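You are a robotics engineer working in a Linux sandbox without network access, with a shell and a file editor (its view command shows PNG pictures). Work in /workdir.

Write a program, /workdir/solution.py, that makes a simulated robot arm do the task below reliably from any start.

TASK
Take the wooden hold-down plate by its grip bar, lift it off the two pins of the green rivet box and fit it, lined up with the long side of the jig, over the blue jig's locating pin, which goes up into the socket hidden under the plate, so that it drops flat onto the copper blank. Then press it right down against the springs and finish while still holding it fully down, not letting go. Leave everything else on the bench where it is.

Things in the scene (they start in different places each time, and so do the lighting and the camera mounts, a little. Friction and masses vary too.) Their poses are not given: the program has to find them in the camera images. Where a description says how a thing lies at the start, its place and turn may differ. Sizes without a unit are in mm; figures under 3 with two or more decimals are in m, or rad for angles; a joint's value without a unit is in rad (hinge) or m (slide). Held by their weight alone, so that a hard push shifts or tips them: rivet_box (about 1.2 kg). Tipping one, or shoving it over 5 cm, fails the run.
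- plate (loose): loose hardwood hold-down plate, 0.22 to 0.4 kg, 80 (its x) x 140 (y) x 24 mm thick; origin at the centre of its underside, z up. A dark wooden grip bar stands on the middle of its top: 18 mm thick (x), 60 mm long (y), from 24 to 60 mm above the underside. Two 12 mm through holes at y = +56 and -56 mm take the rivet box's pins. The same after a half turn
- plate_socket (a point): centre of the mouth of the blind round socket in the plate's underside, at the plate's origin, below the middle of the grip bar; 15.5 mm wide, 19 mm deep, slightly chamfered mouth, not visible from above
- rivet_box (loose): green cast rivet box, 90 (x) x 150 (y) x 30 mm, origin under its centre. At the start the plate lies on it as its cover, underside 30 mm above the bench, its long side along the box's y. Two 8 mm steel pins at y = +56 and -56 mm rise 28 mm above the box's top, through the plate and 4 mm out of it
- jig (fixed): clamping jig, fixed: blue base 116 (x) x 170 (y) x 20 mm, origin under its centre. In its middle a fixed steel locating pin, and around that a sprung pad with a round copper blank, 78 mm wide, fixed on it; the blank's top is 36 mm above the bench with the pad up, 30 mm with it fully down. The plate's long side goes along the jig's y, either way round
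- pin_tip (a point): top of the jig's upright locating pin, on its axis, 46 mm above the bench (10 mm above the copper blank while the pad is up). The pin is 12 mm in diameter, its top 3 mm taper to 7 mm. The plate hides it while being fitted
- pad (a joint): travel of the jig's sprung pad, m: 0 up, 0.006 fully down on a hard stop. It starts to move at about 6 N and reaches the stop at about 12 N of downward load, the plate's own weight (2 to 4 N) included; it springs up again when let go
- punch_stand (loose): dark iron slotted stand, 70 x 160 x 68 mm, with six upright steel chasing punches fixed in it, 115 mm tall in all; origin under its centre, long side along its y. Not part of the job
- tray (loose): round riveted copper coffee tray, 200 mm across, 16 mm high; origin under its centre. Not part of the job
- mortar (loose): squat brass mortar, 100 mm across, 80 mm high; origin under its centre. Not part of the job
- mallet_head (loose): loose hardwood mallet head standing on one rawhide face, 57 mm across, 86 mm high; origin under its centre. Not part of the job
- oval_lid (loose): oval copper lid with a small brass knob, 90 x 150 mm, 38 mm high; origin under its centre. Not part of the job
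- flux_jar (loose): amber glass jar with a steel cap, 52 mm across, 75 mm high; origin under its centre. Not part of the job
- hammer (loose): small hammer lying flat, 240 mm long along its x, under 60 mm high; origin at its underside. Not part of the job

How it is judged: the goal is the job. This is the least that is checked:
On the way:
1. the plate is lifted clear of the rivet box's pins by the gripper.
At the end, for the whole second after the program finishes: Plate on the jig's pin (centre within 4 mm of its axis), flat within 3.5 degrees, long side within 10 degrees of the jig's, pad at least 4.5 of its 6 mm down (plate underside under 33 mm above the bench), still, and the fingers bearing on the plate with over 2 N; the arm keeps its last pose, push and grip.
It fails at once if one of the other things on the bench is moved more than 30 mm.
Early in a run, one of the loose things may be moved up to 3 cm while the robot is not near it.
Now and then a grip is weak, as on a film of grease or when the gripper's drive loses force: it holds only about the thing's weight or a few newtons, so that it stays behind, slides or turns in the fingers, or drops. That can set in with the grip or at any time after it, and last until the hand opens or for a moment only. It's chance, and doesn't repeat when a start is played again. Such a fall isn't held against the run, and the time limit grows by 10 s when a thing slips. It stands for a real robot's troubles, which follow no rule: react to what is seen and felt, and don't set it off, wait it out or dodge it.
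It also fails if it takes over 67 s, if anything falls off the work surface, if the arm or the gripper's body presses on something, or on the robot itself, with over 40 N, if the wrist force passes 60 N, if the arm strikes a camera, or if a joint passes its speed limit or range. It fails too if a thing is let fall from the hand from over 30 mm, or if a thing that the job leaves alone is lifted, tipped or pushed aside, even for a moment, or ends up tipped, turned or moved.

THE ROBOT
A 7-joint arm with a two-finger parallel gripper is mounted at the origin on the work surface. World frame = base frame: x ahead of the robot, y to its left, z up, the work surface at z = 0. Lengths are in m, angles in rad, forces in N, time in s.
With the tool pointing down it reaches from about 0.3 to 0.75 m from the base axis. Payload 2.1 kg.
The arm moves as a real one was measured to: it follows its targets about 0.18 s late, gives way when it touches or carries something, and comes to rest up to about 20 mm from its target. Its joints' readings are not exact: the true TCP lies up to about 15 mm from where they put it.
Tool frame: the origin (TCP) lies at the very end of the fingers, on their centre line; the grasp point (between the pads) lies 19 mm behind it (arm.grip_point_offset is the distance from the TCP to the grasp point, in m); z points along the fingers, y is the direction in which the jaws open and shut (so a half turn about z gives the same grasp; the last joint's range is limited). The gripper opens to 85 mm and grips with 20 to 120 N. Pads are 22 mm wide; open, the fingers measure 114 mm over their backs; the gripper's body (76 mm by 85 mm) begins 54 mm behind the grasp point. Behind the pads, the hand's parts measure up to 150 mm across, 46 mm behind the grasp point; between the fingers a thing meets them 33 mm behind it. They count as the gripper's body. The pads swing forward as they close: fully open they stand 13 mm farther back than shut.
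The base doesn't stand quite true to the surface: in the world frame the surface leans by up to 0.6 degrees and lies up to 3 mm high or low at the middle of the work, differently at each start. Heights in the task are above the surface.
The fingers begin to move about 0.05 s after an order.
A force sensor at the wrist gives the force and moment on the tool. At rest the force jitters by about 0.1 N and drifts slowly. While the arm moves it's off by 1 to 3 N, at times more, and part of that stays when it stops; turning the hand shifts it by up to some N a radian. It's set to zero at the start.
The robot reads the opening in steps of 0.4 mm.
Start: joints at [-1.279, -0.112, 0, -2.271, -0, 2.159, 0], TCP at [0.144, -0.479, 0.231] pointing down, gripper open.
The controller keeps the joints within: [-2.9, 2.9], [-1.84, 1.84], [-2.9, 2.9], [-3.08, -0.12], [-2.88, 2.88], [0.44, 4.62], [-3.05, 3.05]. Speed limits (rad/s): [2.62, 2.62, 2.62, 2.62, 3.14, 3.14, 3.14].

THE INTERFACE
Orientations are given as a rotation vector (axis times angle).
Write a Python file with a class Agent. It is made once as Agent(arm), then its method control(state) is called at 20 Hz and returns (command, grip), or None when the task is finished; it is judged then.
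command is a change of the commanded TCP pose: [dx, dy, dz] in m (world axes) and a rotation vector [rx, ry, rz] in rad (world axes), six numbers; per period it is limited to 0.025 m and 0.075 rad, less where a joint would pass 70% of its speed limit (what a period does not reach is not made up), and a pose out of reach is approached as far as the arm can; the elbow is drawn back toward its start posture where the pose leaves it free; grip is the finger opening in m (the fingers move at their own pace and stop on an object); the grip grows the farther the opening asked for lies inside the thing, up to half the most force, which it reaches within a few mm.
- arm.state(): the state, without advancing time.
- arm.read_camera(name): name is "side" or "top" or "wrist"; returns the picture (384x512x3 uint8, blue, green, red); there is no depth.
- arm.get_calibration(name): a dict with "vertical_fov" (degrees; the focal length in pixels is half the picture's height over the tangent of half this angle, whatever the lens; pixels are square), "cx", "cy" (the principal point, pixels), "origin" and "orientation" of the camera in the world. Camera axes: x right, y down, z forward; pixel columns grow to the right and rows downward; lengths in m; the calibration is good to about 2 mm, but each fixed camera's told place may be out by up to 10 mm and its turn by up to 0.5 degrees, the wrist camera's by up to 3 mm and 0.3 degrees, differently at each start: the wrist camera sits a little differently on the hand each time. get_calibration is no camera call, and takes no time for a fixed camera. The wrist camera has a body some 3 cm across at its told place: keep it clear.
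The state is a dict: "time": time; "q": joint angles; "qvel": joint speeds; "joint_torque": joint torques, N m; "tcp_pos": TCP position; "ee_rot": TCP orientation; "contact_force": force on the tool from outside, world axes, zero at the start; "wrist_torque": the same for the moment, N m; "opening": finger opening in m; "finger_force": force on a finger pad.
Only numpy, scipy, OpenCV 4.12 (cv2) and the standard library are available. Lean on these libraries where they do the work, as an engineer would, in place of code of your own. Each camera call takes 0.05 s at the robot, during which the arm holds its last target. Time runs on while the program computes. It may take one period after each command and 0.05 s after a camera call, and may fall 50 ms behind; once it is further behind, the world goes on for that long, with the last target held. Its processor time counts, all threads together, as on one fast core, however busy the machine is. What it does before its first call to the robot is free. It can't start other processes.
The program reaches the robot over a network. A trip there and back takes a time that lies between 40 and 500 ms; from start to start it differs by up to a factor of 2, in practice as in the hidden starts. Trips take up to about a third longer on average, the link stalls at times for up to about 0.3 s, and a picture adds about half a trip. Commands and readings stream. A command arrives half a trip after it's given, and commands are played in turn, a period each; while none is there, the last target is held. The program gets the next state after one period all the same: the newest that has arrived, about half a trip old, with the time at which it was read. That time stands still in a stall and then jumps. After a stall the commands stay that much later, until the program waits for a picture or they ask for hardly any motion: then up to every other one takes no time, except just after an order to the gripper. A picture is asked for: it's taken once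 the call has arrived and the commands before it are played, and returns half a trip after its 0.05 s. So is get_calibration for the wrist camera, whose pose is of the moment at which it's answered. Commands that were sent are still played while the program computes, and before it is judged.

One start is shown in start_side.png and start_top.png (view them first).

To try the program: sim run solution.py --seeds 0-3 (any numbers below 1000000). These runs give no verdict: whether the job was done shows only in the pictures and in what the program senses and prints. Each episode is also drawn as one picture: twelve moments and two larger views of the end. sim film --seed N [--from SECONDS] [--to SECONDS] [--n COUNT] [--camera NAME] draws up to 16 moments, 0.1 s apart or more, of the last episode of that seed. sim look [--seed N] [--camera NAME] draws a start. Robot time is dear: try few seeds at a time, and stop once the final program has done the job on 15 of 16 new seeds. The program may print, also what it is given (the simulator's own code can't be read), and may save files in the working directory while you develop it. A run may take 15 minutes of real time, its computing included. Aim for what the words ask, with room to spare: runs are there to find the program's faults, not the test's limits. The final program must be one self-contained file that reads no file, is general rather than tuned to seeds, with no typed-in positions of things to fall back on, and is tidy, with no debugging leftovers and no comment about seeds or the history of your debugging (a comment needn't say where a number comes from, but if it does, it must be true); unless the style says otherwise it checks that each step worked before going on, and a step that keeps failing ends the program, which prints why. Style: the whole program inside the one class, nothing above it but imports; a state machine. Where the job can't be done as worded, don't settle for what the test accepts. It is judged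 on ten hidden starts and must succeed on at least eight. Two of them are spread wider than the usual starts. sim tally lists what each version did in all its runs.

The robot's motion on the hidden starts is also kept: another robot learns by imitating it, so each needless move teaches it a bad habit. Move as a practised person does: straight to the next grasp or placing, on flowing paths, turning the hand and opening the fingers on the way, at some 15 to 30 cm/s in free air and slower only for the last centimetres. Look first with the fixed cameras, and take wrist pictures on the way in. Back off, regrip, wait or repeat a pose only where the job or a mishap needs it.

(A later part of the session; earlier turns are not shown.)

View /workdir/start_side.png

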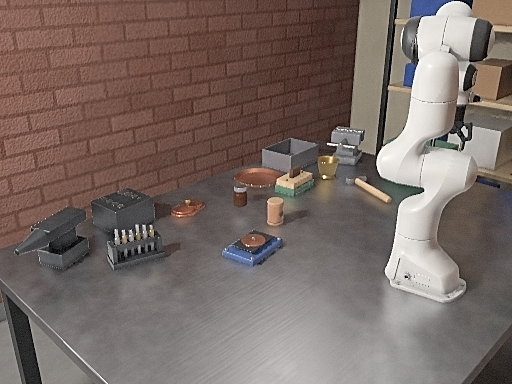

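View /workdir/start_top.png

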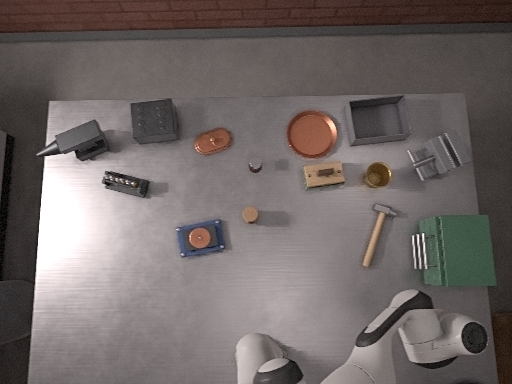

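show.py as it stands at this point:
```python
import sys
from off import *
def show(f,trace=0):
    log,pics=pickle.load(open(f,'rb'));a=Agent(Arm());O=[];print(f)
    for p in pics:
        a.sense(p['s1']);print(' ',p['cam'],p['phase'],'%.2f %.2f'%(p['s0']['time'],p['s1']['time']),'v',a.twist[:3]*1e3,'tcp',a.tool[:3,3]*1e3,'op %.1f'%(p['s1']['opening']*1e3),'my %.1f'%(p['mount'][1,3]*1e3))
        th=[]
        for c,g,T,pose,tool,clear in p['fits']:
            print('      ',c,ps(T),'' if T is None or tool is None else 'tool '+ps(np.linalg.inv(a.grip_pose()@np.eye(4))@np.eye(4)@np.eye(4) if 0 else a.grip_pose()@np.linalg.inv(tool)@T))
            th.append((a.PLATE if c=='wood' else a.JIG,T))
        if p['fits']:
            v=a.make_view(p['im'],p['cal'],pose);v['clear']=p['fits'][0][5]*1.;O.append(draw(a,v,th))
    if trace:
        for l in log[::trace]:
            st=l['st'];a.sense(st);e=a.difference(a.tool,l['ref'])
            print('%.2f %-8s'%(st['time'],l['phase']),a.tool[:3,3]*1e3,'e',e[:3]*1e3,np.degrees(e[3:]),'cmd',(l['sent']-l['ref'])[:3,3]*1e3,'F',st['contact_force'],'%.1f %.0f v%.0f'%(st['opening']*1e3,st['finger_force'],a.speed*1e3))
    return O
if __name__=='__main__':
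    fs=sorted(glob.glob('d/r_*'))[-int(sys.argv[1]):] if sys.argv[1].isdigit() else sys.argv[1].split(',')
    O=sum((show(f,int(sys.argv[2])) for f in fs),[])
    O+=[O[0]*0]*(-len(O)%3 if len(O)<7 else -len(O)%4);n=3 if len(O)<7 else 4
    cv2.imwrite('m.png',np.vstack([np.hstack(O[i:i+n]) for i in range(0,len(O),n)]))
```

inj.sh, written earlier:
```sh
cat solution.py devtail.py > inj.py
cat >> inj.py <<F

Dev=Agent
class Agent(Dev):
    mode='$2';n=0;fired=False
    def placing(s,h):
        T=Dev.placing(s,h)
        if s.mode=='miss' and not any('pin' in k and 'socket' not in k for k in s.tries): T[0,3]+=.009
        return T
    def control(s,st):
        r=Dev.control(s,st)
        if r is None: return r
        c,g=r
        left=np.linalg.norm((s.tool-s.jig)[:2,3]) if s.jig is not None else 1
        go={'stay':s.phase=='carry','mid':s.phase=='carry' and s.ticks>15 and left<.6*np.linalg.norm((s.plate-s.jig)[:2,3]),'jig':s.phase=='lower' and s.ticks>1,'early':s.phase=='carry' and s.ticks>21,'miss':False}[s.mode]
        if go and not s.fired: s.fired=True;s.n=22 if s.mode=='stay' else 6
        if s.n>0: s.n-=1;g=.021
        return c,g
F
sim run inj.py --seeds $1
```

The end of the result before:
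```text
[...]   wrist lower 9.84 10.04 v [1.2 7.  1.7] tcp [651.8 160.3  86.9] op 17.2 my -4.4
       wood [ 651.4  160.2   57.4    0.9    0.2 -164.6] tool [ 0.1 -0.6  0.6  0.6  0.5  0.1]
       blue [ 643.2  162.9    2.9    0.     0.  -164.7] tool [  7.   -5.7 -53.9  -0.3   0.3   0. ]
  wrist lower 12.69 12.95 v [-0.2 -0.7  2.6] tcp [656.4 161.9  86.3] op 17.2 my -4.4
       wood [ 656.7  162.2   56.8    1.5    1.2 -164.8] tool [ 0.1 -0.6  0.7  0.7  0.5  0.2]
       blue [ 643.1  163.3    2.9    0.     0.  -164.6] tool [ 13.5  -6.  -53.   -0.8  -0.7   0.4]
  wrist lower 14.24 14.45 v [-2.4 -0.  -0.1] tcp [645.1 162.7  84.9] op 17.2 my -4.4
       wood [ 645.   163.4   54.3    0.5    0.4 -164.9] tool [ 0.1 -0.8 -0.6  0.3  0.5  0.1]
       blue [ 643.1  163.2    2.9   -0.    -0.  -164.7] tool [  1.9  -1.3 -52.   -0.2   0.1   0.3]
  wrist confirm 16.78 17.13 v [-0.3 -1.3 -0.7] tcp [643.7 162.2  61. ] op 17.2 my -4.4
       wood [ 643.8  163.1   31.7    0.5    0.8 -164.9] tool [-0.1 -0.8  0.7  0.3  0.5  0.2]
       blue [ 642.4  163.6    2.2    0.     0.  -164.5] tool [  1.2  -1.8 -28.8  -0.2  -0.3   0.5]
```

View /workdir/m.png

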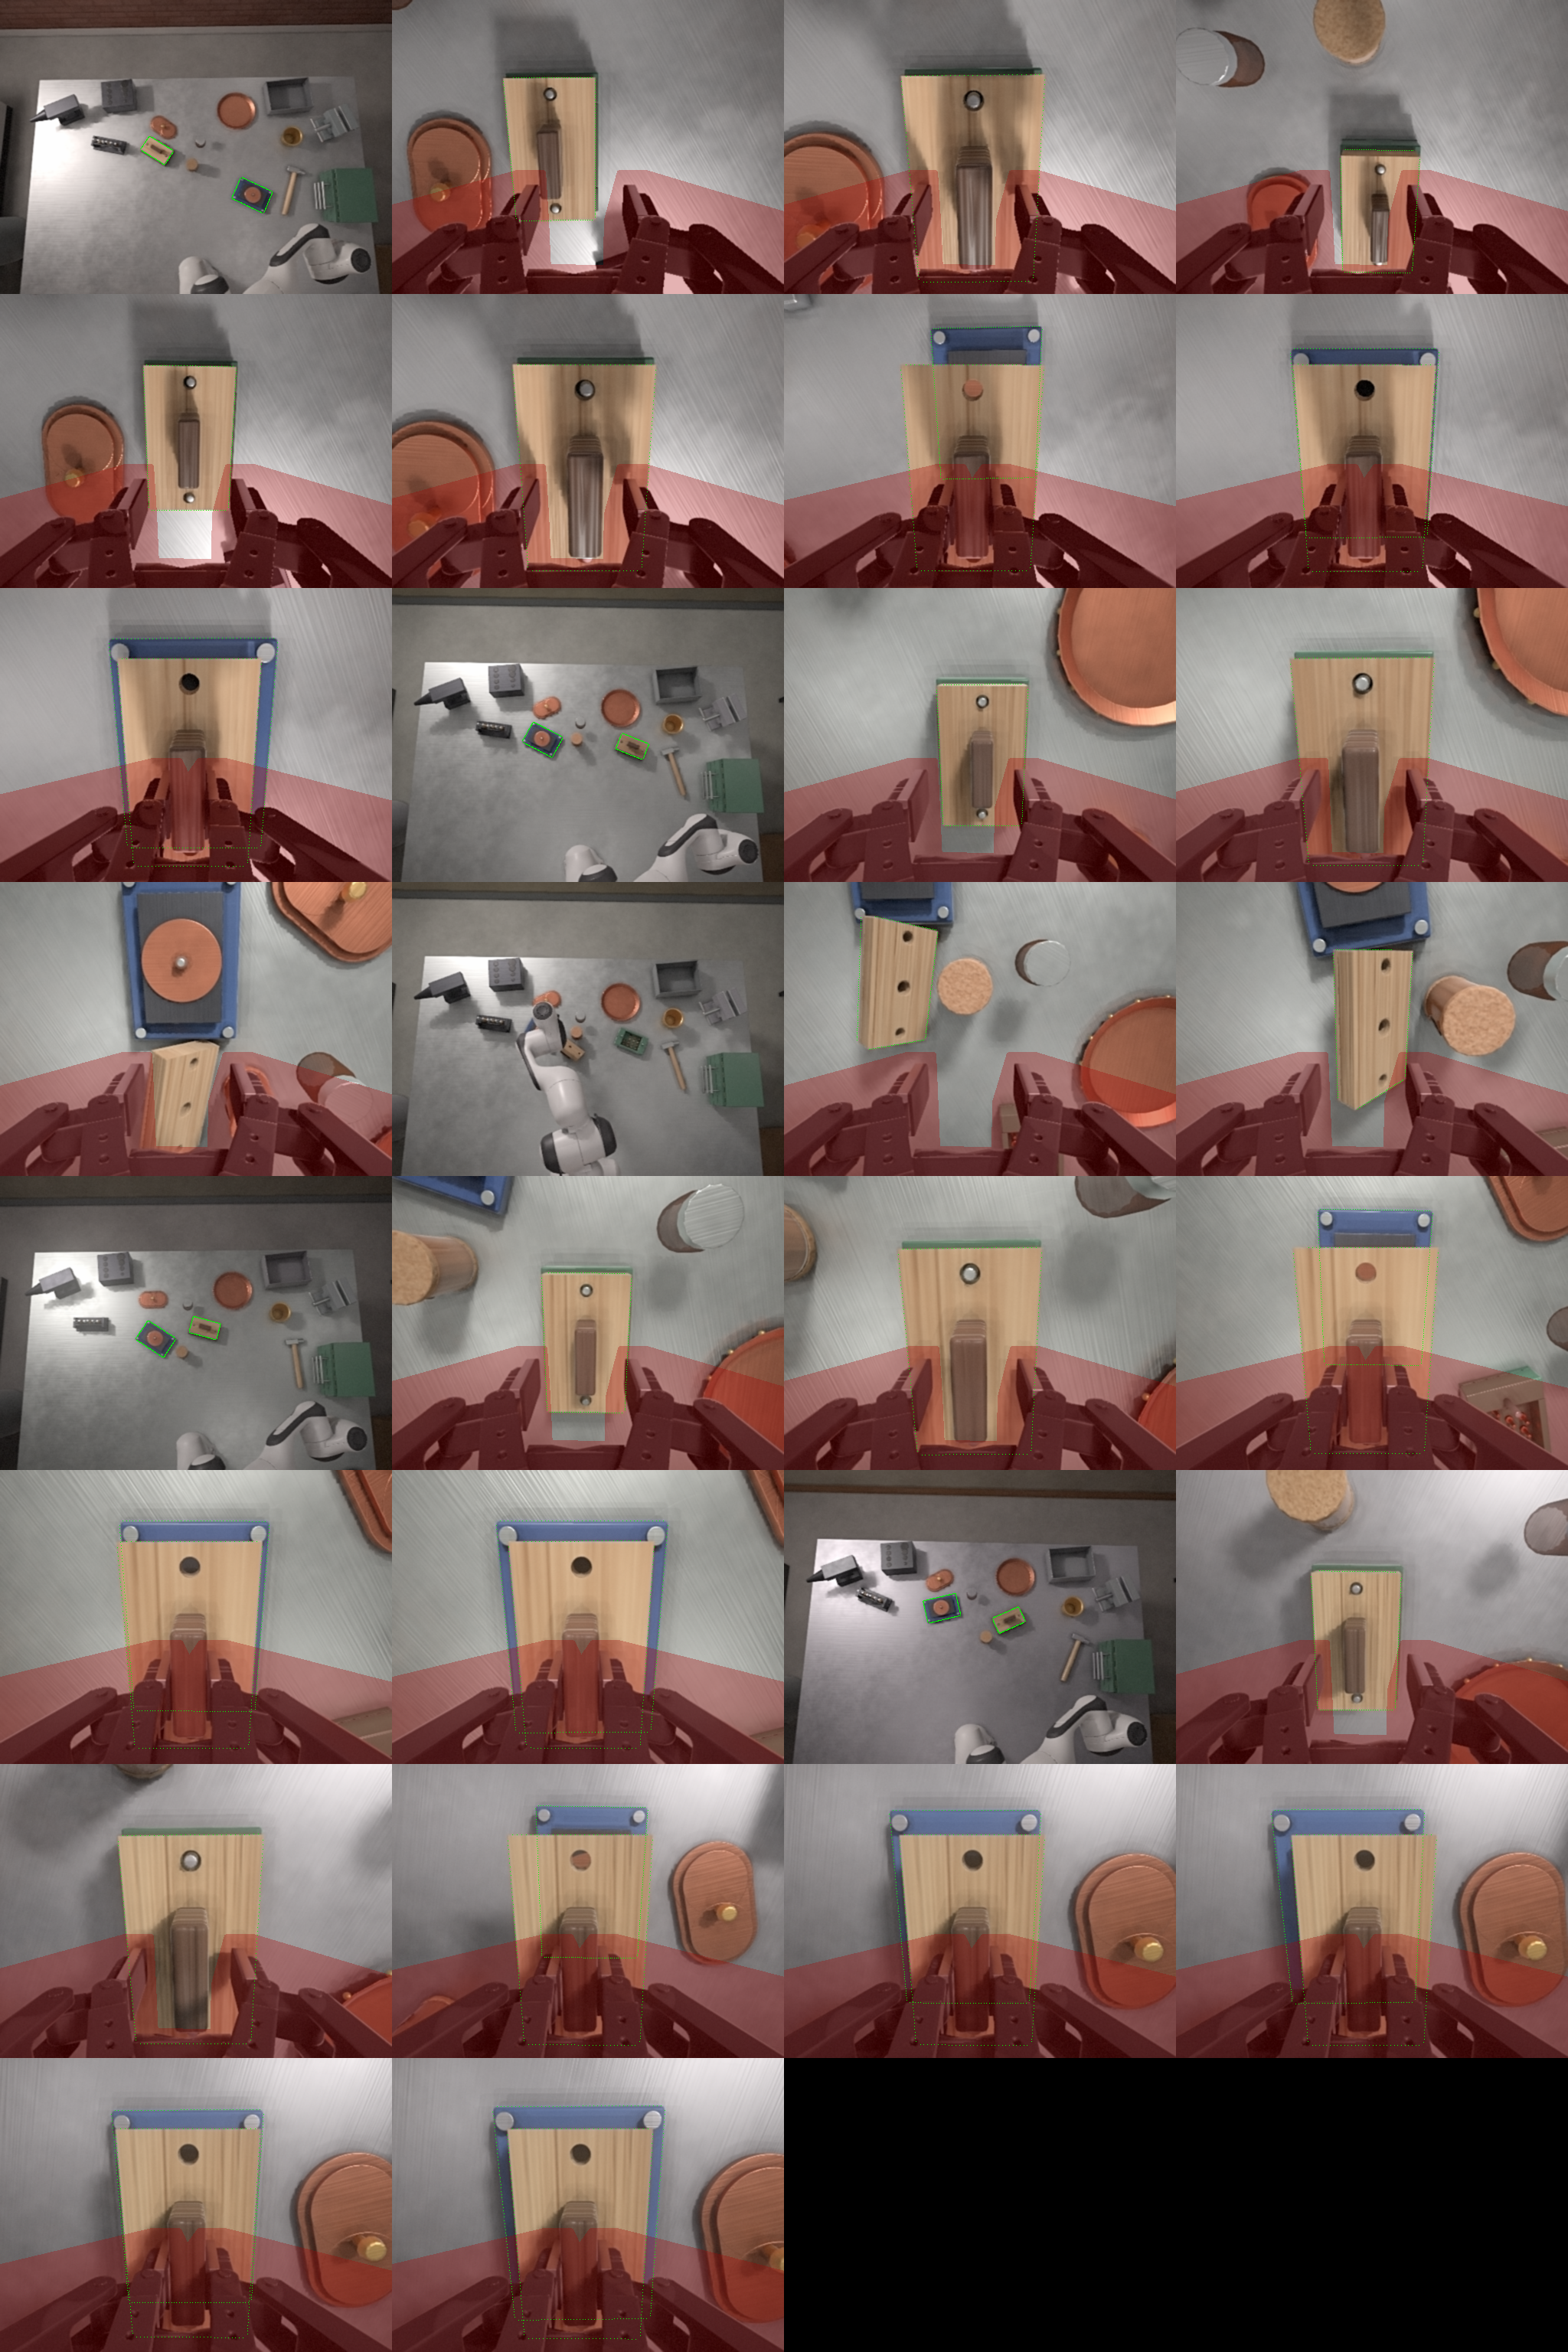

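```bash
cd /workdir; sed -i "s/'jig':s.phase=='lower' and s.ticks>1/'jig':s.phase=='lower' and s.tool[2,3]<.145,'slide':s.phase=='carry'/; s/s.n=22 if s.mode=='stay' else 6/s.n={'stay':22,'slide':12}.get(s.mode,6)/" inj.sh
sh inj.sh 13 jig; sh inj.sh 15 slide; sh inj.sh 11 mid; sh inj.sh 16 early;  python3 show.py 4 0 | cut -c1-125
```

View /workdir/m.png

```text
seed 13: ran (19.27 s, 0.1 s of it while the program computed)
  peaks (forces smoothed over 0.04 s; joint_speed as a share of its limit): {'wrist_N': 25.56, 'joint_speed': 0.3}
  printed:
    9.3 s: the plate slipped out of the fingers; trying again.
    Plate seated on the pin and held down with 27 N.
    d/r_1799215479715329365.pkl approach@0.0 descend@3.6 close@5.0 carry@5.5 lower@7.9 recover@9.3 descend@10.3 close@11.8 carry@12.3 lower@13.7 press@15.2 confirm@17.5 done@17.7
seed 13 drawn, picture: /workdir/pics/film_20_13.png
1 run
seed 15: ran (20.59 s, 0.05 s of it while the program computed)
  peaks (forces smoothed over 0.04 s; joint_speed as a share of its limit): {'wrist_N': 26.24, 'joint_speed': 0.23}
  printed:
    8.4 s: the plate slipped out of the fingers; trying again.
    Plate seated on the pin and held down with 28 N.
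    d/r_1799215506148700821.pkl approach@0.0 descend@5.2 close@6.9 carry@7.6 recover@8.4 descend@9.1 close@10.7 carry@11.2 lower@15.2 press@16.7 confirm@18.9 done@19.1
seed 15 drawn, picture: /workdir/pics/film_21_15.png
1 run
seed 11: ran (22.89 s, 0.1 s of it while the program computed)
  peaks (forces smoothed over 0.04 s; joint_speed as a share of its limit): {'wrist_N': 28.8, 'joint_speed': 0.27}
  printed:
    9.8 s: the plate slipped out of the fingers; trying again.
    19.0 s: the socket is not over the pin; trying again.
    Plate seated on the pin and held down with 29 N.
    d/r_1799215533940158269.pkl approach@0.1 descend@4.8 close@6.5 carry@7.1 recover@9.8 approach@10.5 descend@11.8 close@13.9 carry@14.6 lower@16.7 press@19.5 confirm@21.1 done@21.3
seed 11 drawn, picture: /workdir/pics/film_22_11.png
1 run
seed 16: ran (22.2 s, 0.15 s of it while the program computed)
  peaks (forces smoothed over 0.04 s; joint_speed as a share of its limit): {'wrist_N': 26.78, 'joint_speed': 0.61}
  printed:
    6.1 s: the plate slipped out of the fingers; trying again.
    7.0 s: the plate is nowhere to be seen; trying again.
    17.6 s: the socket is not over the pin; trying again.
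    Plate seated on the pin and held down with 27 N.
    d/r_1799215565042242545.pkl approach@0.0 descend@2.6 close@4.0 carry@4.5 recover@6.1 approach@8.6 descend@10.0 close@11.9 carry@12.4 lower@16.1 press@18.5 confirm@20.5 done@20.7
seed 16 drawn, picture: /workdir/pics/film_23_16.png
1 run
d/r_1799215479715329365.pkl
  top survey 0.03 0.17 v [ 1.4 -0.   0.6] tcp [ 143.7 -478.2  229.3] op 85.5 my -4.4
       wood [583.3 -44.3  30.   -0.    0.  163.7] 
       blue [535.9 203.9   0.1  -0.   -0.  146.3] 
  wrist approach 3.63 3.77 v [-3.2  0.5 -6.9] tcp [580.7 -42.4 144.1] op 50.0 my -4.4
       wood [576.1 -63.1  31.   -0.    0.  163.7] tool [ -1.4  22.3 -83.4   0.5   0.3  -0.3]
  wrist descend 5.03 5.16 v [-0.2 -2.7 -2.7] tcp [575.8 -63.1  63. ] op 50.0 my -3.4
       wood [574.2 -62.1  31.7  -0.   -0.  164.2] tool [ 1.6 -0.3 -1.6 -0.1  0.3  0.7]
  wrist carry 7.91 8.21 v [  8.7 -30.7  -2. ] tcp [517.9 168.8 160.8] op 17.2 my -3.4
       wood [517.4 171.8 129.9  -0.2   0.5 147. ] tool [ 0.1 -0.7 -1.1 -0.6  0.3  0. ]
       blue [534.3 187.5   7.2  -0.   -0.  146.2] tool [  -5.1  -24.1 -123.7   -0.5   -0.2   -0.8]
  wrist recover 10.31 10.45 v [ 0.3 -3.7 -0.8] tcp [536.5 187.1 146.1] op 50.0 my -3.4
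       wood [533.8 187.8  41.   -0.3   5.  148.4] tool [  3.5   1.3 -75.1  -0.2   4.4   2.4]
  wrist descend 11.76 11.98 v [ 2.6 -1.2  1.6] tcp [530.  190.4  70.8] op 50.0 my -3.4
       wood [532.2 189.6  39.4  -1.    5.  148.5] tool [-0.  -0.6 -1.4 -1.   0.4 -0.1]
  wrist carry 13.73 14.04 v [-6.2  0.4 -0.8] tcp [521.9 168.6  97.9] op 17.2 my -3.4
       wood [522.1 167.7  66.2   1.    1.  146.2] tool [ 0.1  0.7 -1.8  0.6  0.4 -0. ]
       blue [532.9 188.4   6.4  -0.   -0.  146.3] tool [  3.3 -22.9 -61.4  -0.4  -0.6   0.2]
  wrist lower 15.24 15.39 v [-0.6 -0.  -0.1] tcp [532.4 186.8  91.2] op 17.2 my -3.4
       wood [531.9 186.3  59.2   0.5   0.6 146.8] tool [ 0.2  0.5 -2.   0.1  0.4 -0. ]
       blue [533.4 188.1   6.6  -0.   -0.  146.3] tool [  0.1  -2.2 -54.6  -0.4  -0.2  -0.4]
  wrist confirm 17.73 17.89 v [-0.1 -0.2 -0.1] tcp [535.4 190.8  58.3] op 17.2 my -3.4
       wood [533.5 188.   33.1  -0.8   0.7 146.9] tool [ 0.2  3.4  4.8 -0.6  0.4 -0. ]
       blue [532.6 188.2   4.5  -0.   -0.  146.3] tool [  1.2   3.9 -23.8   0.2  -0.3  -0.5]
d/r_1799215506148700821.pkl
  top survey 0.04 0.19 v [ 0.9  1.  -0.5] tcp [ 143.6 -478.2  229.4] op 85.5 my -4.5
       wood [516.4 369.1  29.9   0.   -0.  148.9] 
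       blue [ 611.  -230.8    0.    -0.     0.   169.6] 
  wrist approach 5.19 5.47 v [ -1.5  -2.7 -10.8] tcp [514.1 371.5 141.8] op 50.0 my -4.5
       wood [531.3 354.8  32.5   0.9   0.  -31.1] tool [ 25.6  -5.1 -79.7   1.1  -1.1   0.5]
  wrist descend 6.87 7.25 v [ 5.8  3.3 -6.7] tcp [532.7 354.6  63.4] op 50.0 my -7.8
       wood [528.9 354.1  31.3   0.1   0.  -30.8] tool [-2.7 -1.8 -2.7  0.2 -0.   0.4]
  wrist recover 9.10 9.43 v [ 0.4 -0.5  1.9] tcp [534.8 353.2 141.9] op 50.0 my -7.8
       wood [533.6 352.8  33.3  -1.6   3.5 148.7] tool [ -1.3  -1.5 -78.4  -1.3   3.2 179.8]
  wrist descend 10.69 10.85 v [0.6 2.  1.3] tcp [529.8 353.8  64. ] op 50.0 my -7.8
       wood [530.6 354.6  33.    1.8  -3.9 -31.1] tool [-1.4  0.5 -0.9  0.2 -0.8  0.1]
  wrist carry 15.15 15.40 v [10.   5.  -0.4] tcp [ 629.2 -225.2  160.7] op 16.9 my -7.8
       wood [ 628.8 -225.4  123.3   -1.4   -0.9  -10.5] tool [ 0.4  0.7 -7.4 -0.7 -0.8  0.1]
       blue [ 610.2 -251.     2.9    0.    -0.   -10. ] tool [ -13.4  -26.6 -128.1    0.7    0.1    0.7]
  wrist lower 16.66 16.81 v [-1.  -6.8  0.6] tcp [ 609.7 -250.9   95.3] op 16.9 my -7.8
       wood [ 610.  -249.4   58.1    0.2   -0.6  -10.2] tool [ 0.3  0.8 -7.1  0.  -0.8  0.1]
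       blue [ 610.1 -250.6    2.6    0.     0.   -10.2] tool [  0.8  -0.5 -62.6  -0.2  -0.3   0.1]
  wrist confirm 19.09 19.27 v [-0.4  0.2 -0.9] tcp [ 611.6 -250.4   65. ] op 16.9 my -7.8
       wood [ 612.1 -249.7   28.8   -0.1   -1.1  -10. ] tool [ 0.2  0.5 -6.3 -0.5 -0.8 -0.1]
       blue [ 610.4 -250.    -0.1    0.    -0.   -10.2] tool [ -1.6  -0.3 -35.1  -0.4   0.2  -0.3]
d/r_1799215533940158269.pkl
  top survey 0.05 0.23 v [-1.4 -0.5  0.6] tcp [ 143.6 -478.2  229.3] op 85.5 my -4.4
       wood [580.2 199.6  30.    0.    0.  147.7] 
       blue [ 358.2 -271.2    0.1    0.    -0.   154.3] 
  wrist approach 4.79 5.17 v [  2.4 -16.2  -7.4] tcp [579.6 203.  141.3] op 50.0 my -4.4
       wood [604.6 192.2  27.5  -0.   -0.  -32.2] tool [ 30.    3.8 -83.8   0.2  -1.1   0.5]
  wrist descend 6.47 6.67 v [ 0.  -2.6 -2.5] tcp [602.7 190.6  57.3] op 50.0 my -4.0
       wood [603.  192.2  26.7  -0.   -0.  -31.9] tool [-0.4  1.5 -0.8  0.3 -0.1  0.5]
  wrist recover 10.52 10.72 v [ -6.1 -15.    1.3] tcp [ 421.  -197.3  159.9] op 50.0 my -4.0
       wood [453.6 -97.9  -2.5  -0.6  -1.  170.4] tool [ -14.7  101.4 -132.8   -0.3   -0.8 -162.8]
  wrist approach 11.82 12.03 v [0.6 0.7 0.5] tcp [451.1 -97.7 143. ] op 50.0 my -4.0
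       wood [456.7 -98.6  -2.4  -0.3  -1.7  -9.6] tool [   6.6    0.5 -115.4   -0.1   -2.     0.3]
  wrist descend 13.88 14.15 v [ 0.7 -0.9 -2.5] tcp [454.8 -98.3  27.1] op 50.0 my -4.0
       wood [455.3 -96.8   0.3   0.8   8.5  -9.2] tool [0.3 1.5 3.1 0.9 8.4 0.4]
  wrist carry 16.70 17.01 v [15.6  2.6 -0. ] tcp [ 390.8 -258.5  160.1] op 17.2 my -4.0
       wood [ 388.8 -256.4  132.7    1.3    8.5  -26. ] tool [-1.6  1.6  2.5  0.7  8.4  0.1]
       blue [ 368.3 -277.3   -0.4   -0.    -0.   -25.1] tool [ -10.4  -27.7 -130.2   -0.6   -0.1    1. ]
  wrist lower 18.73 19.03 v [0.1 0.6 0.1] tcp [ 364.9 -276.1   79.9] op 17.2 my -4.0
       wood [ 367.3 -276.    52.7    0.1    0.2  -25.2] tool [-1.8  1.5  2.9  0.6  8.4  0.2]
       blue [ 370.7 -274.6   -0.6    0.     0.   -24.9] tool [ -7.    4.7 -50.3   0.6   8.2   0.6]
  wrist lower 19.49 19.69 v [-0.1  1.5 -0.9] tcp [ 367.5 -272.9   80. ] op 17.2 my -4.0
       wood [ 370.  -272.7   52.9    0.2    0.1  -24.8] tool [-1.7  1.6  2.9  0.7  8.4  0.1]
       blue [ 371.2 -274.    -0.9    0.     0.   -24.8] tool [ -7.8   1.4 -50.6   0.5   8.2   0.1]
  wrist confirm 21.29 21.49 v [ 0.4 -0.5  0.6] tcp [ 369.  -274.1   62.7] op 17.2 my -4.0
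       wood [ 371.4 -273.7   35.2    0.2   -0.4  -25.2] tool [-2.1  1.5  2.6  0.6  8.4  0.1]
       blue [ 371.  -274.3   -1.1    0.     0.   -24.7] tool [ -7.7   1.  -33.2   0.4   8.8   0.6]
d/r_1799215565042242545.pkl
  top survey 0.03 0.17 v [-0.5  0.2 -0.2] tcp [ 143.6 -478.2  229.3] op 85.5 my -4.4
       wood [ 495.9 -382.    30.     0.     0.   169.4] 
       blue [575.3 198.2   0.1   0.   -0.   24.5] 
  wrist approach 2.57 2.77 v [ -7.2 -24.8   7.9] tcp [ 496.8 -379.6  143.4] op 50.0 my -4.4
       wood [ 494.4 -385.6   37.     0.4    0.   169.8] tool [  1.8   9.  -75.7   0.6  -0.1  -0.1]
  wrist descend 4.03 4.16 v [-0.8 -1.3 -0.9] tcp [ 494.8 -385.2   69.4] op 50.0 my -4.5
       wood [ 495.4 -384.7   36.6    0.     0.   169.9] tool [-0.5 -0.5 -2.9  0.1  0.2  0.4]
  wrist recover 6.81 7.05 v [2.  2.8 1.7] tcp [ 516.6 -258.6  161. ] op 50.0 my -4.5
       wood None 
       wood None 
  top recover 7.10 7.22 v [0.8 1.6 0.5] tcp [ 516.9 -258.1  161.2] op 50.0 my -4.5
       wood None 
  wrist recover 8.57 9.03 v [ 1.2 -0.1  1. ] tcp [ 517.  -407.9  212.9] op 50.0 my -4.5
       wood [ 502.4 -363.8   54.   -24.1   20.3  163.4] tool [  16.1  -45.6 -128.2  -24.9   20.2  -14.5]
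  wrist approach 9.97 10.12 v [-1.1  1.2 21. ] tcp [ 503.3 -364.9  142.5] op 50.0 my -4.5
       wood [ 504.6 -362.1   53.7  -24.6   19.9  163.5] tool [ -2.2  -2.9 -57.  -24.7  20.8 -10. ]
  wrist descend 11.88 12.02 v [ 5.8  2.4 -4.8] tcp [ 491.8 -369.2   79.3] op 50.0 my -4.5
       wood [ 504.6 -358.5   50.8  -25.    20.2  163.2] tool [ 0.5 -0.4 -3.6 -0.4  0.9 -0.1]
  wrist carry 16.12 16.31 v [ -3.  -37.8  25.1] tcp [575.3 172.9 156.5] op 16.9 my -4.5
       wood [ 578.3  176.3  121.     3.1    6.7 -152.1] tool [ 0.9 -0.9 -3.5 -0.4  0.9  0.1]
       blue [ 585.1  195.7    4.8   -0.     0.  -155.1] tool [  -2.2  -22.2 -119.6   -3.3   -6.    -2.4]
  wrist lower 17.51 17.64 v [-4.4  8.1 -3.5] tcp [584.8 194.9  92.7] op 16.9 my -4.5
       wood [ 583.8  194.5   59.6   -0.4    0.6 -154.9] tool [ 1.  -1.1 -3.4 -0.7  0.9  0. ]
       blue [ 588.6  195.     5.1   -0.    -0.  -155.2] tool [ -3.9   0.2 -57.9  -0.4   0.3  -0.3]
  wrist lower 18.49 18.62 v [7.2 1.1 0.6] tcp [588.6 194.1  92.7] op 16.9 my -4.5
       wood [ 586.7  194.4   59.2   -0.4    0.7 -155.3] tool [ 1.  -1.1 -3.5 -0.8  0.9  0. ]
       blue [ 588.6  195.     5.3   -0.    -0.  -155.2] tool [ -1.2  -1.2 -57.4  -0.4   0.1   0.2]
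  wrist confirm 20.68 20.82 v [-0.8 -1.2 -1.3] tcp [590.2 195.   68. ] op 16.9 my -4.5
       wood [ 589.3  195.1   34.9   -0.1    0.9 -155.2] tool [ 0.9 -0.8 -3.2 -0.7  0.9  0.1]
       blue [ 588.   195.1    5.3    0.     0.  -155.1] tool [  2.2  -1.6 -32.8  -0.6  -0.    0.2]
```

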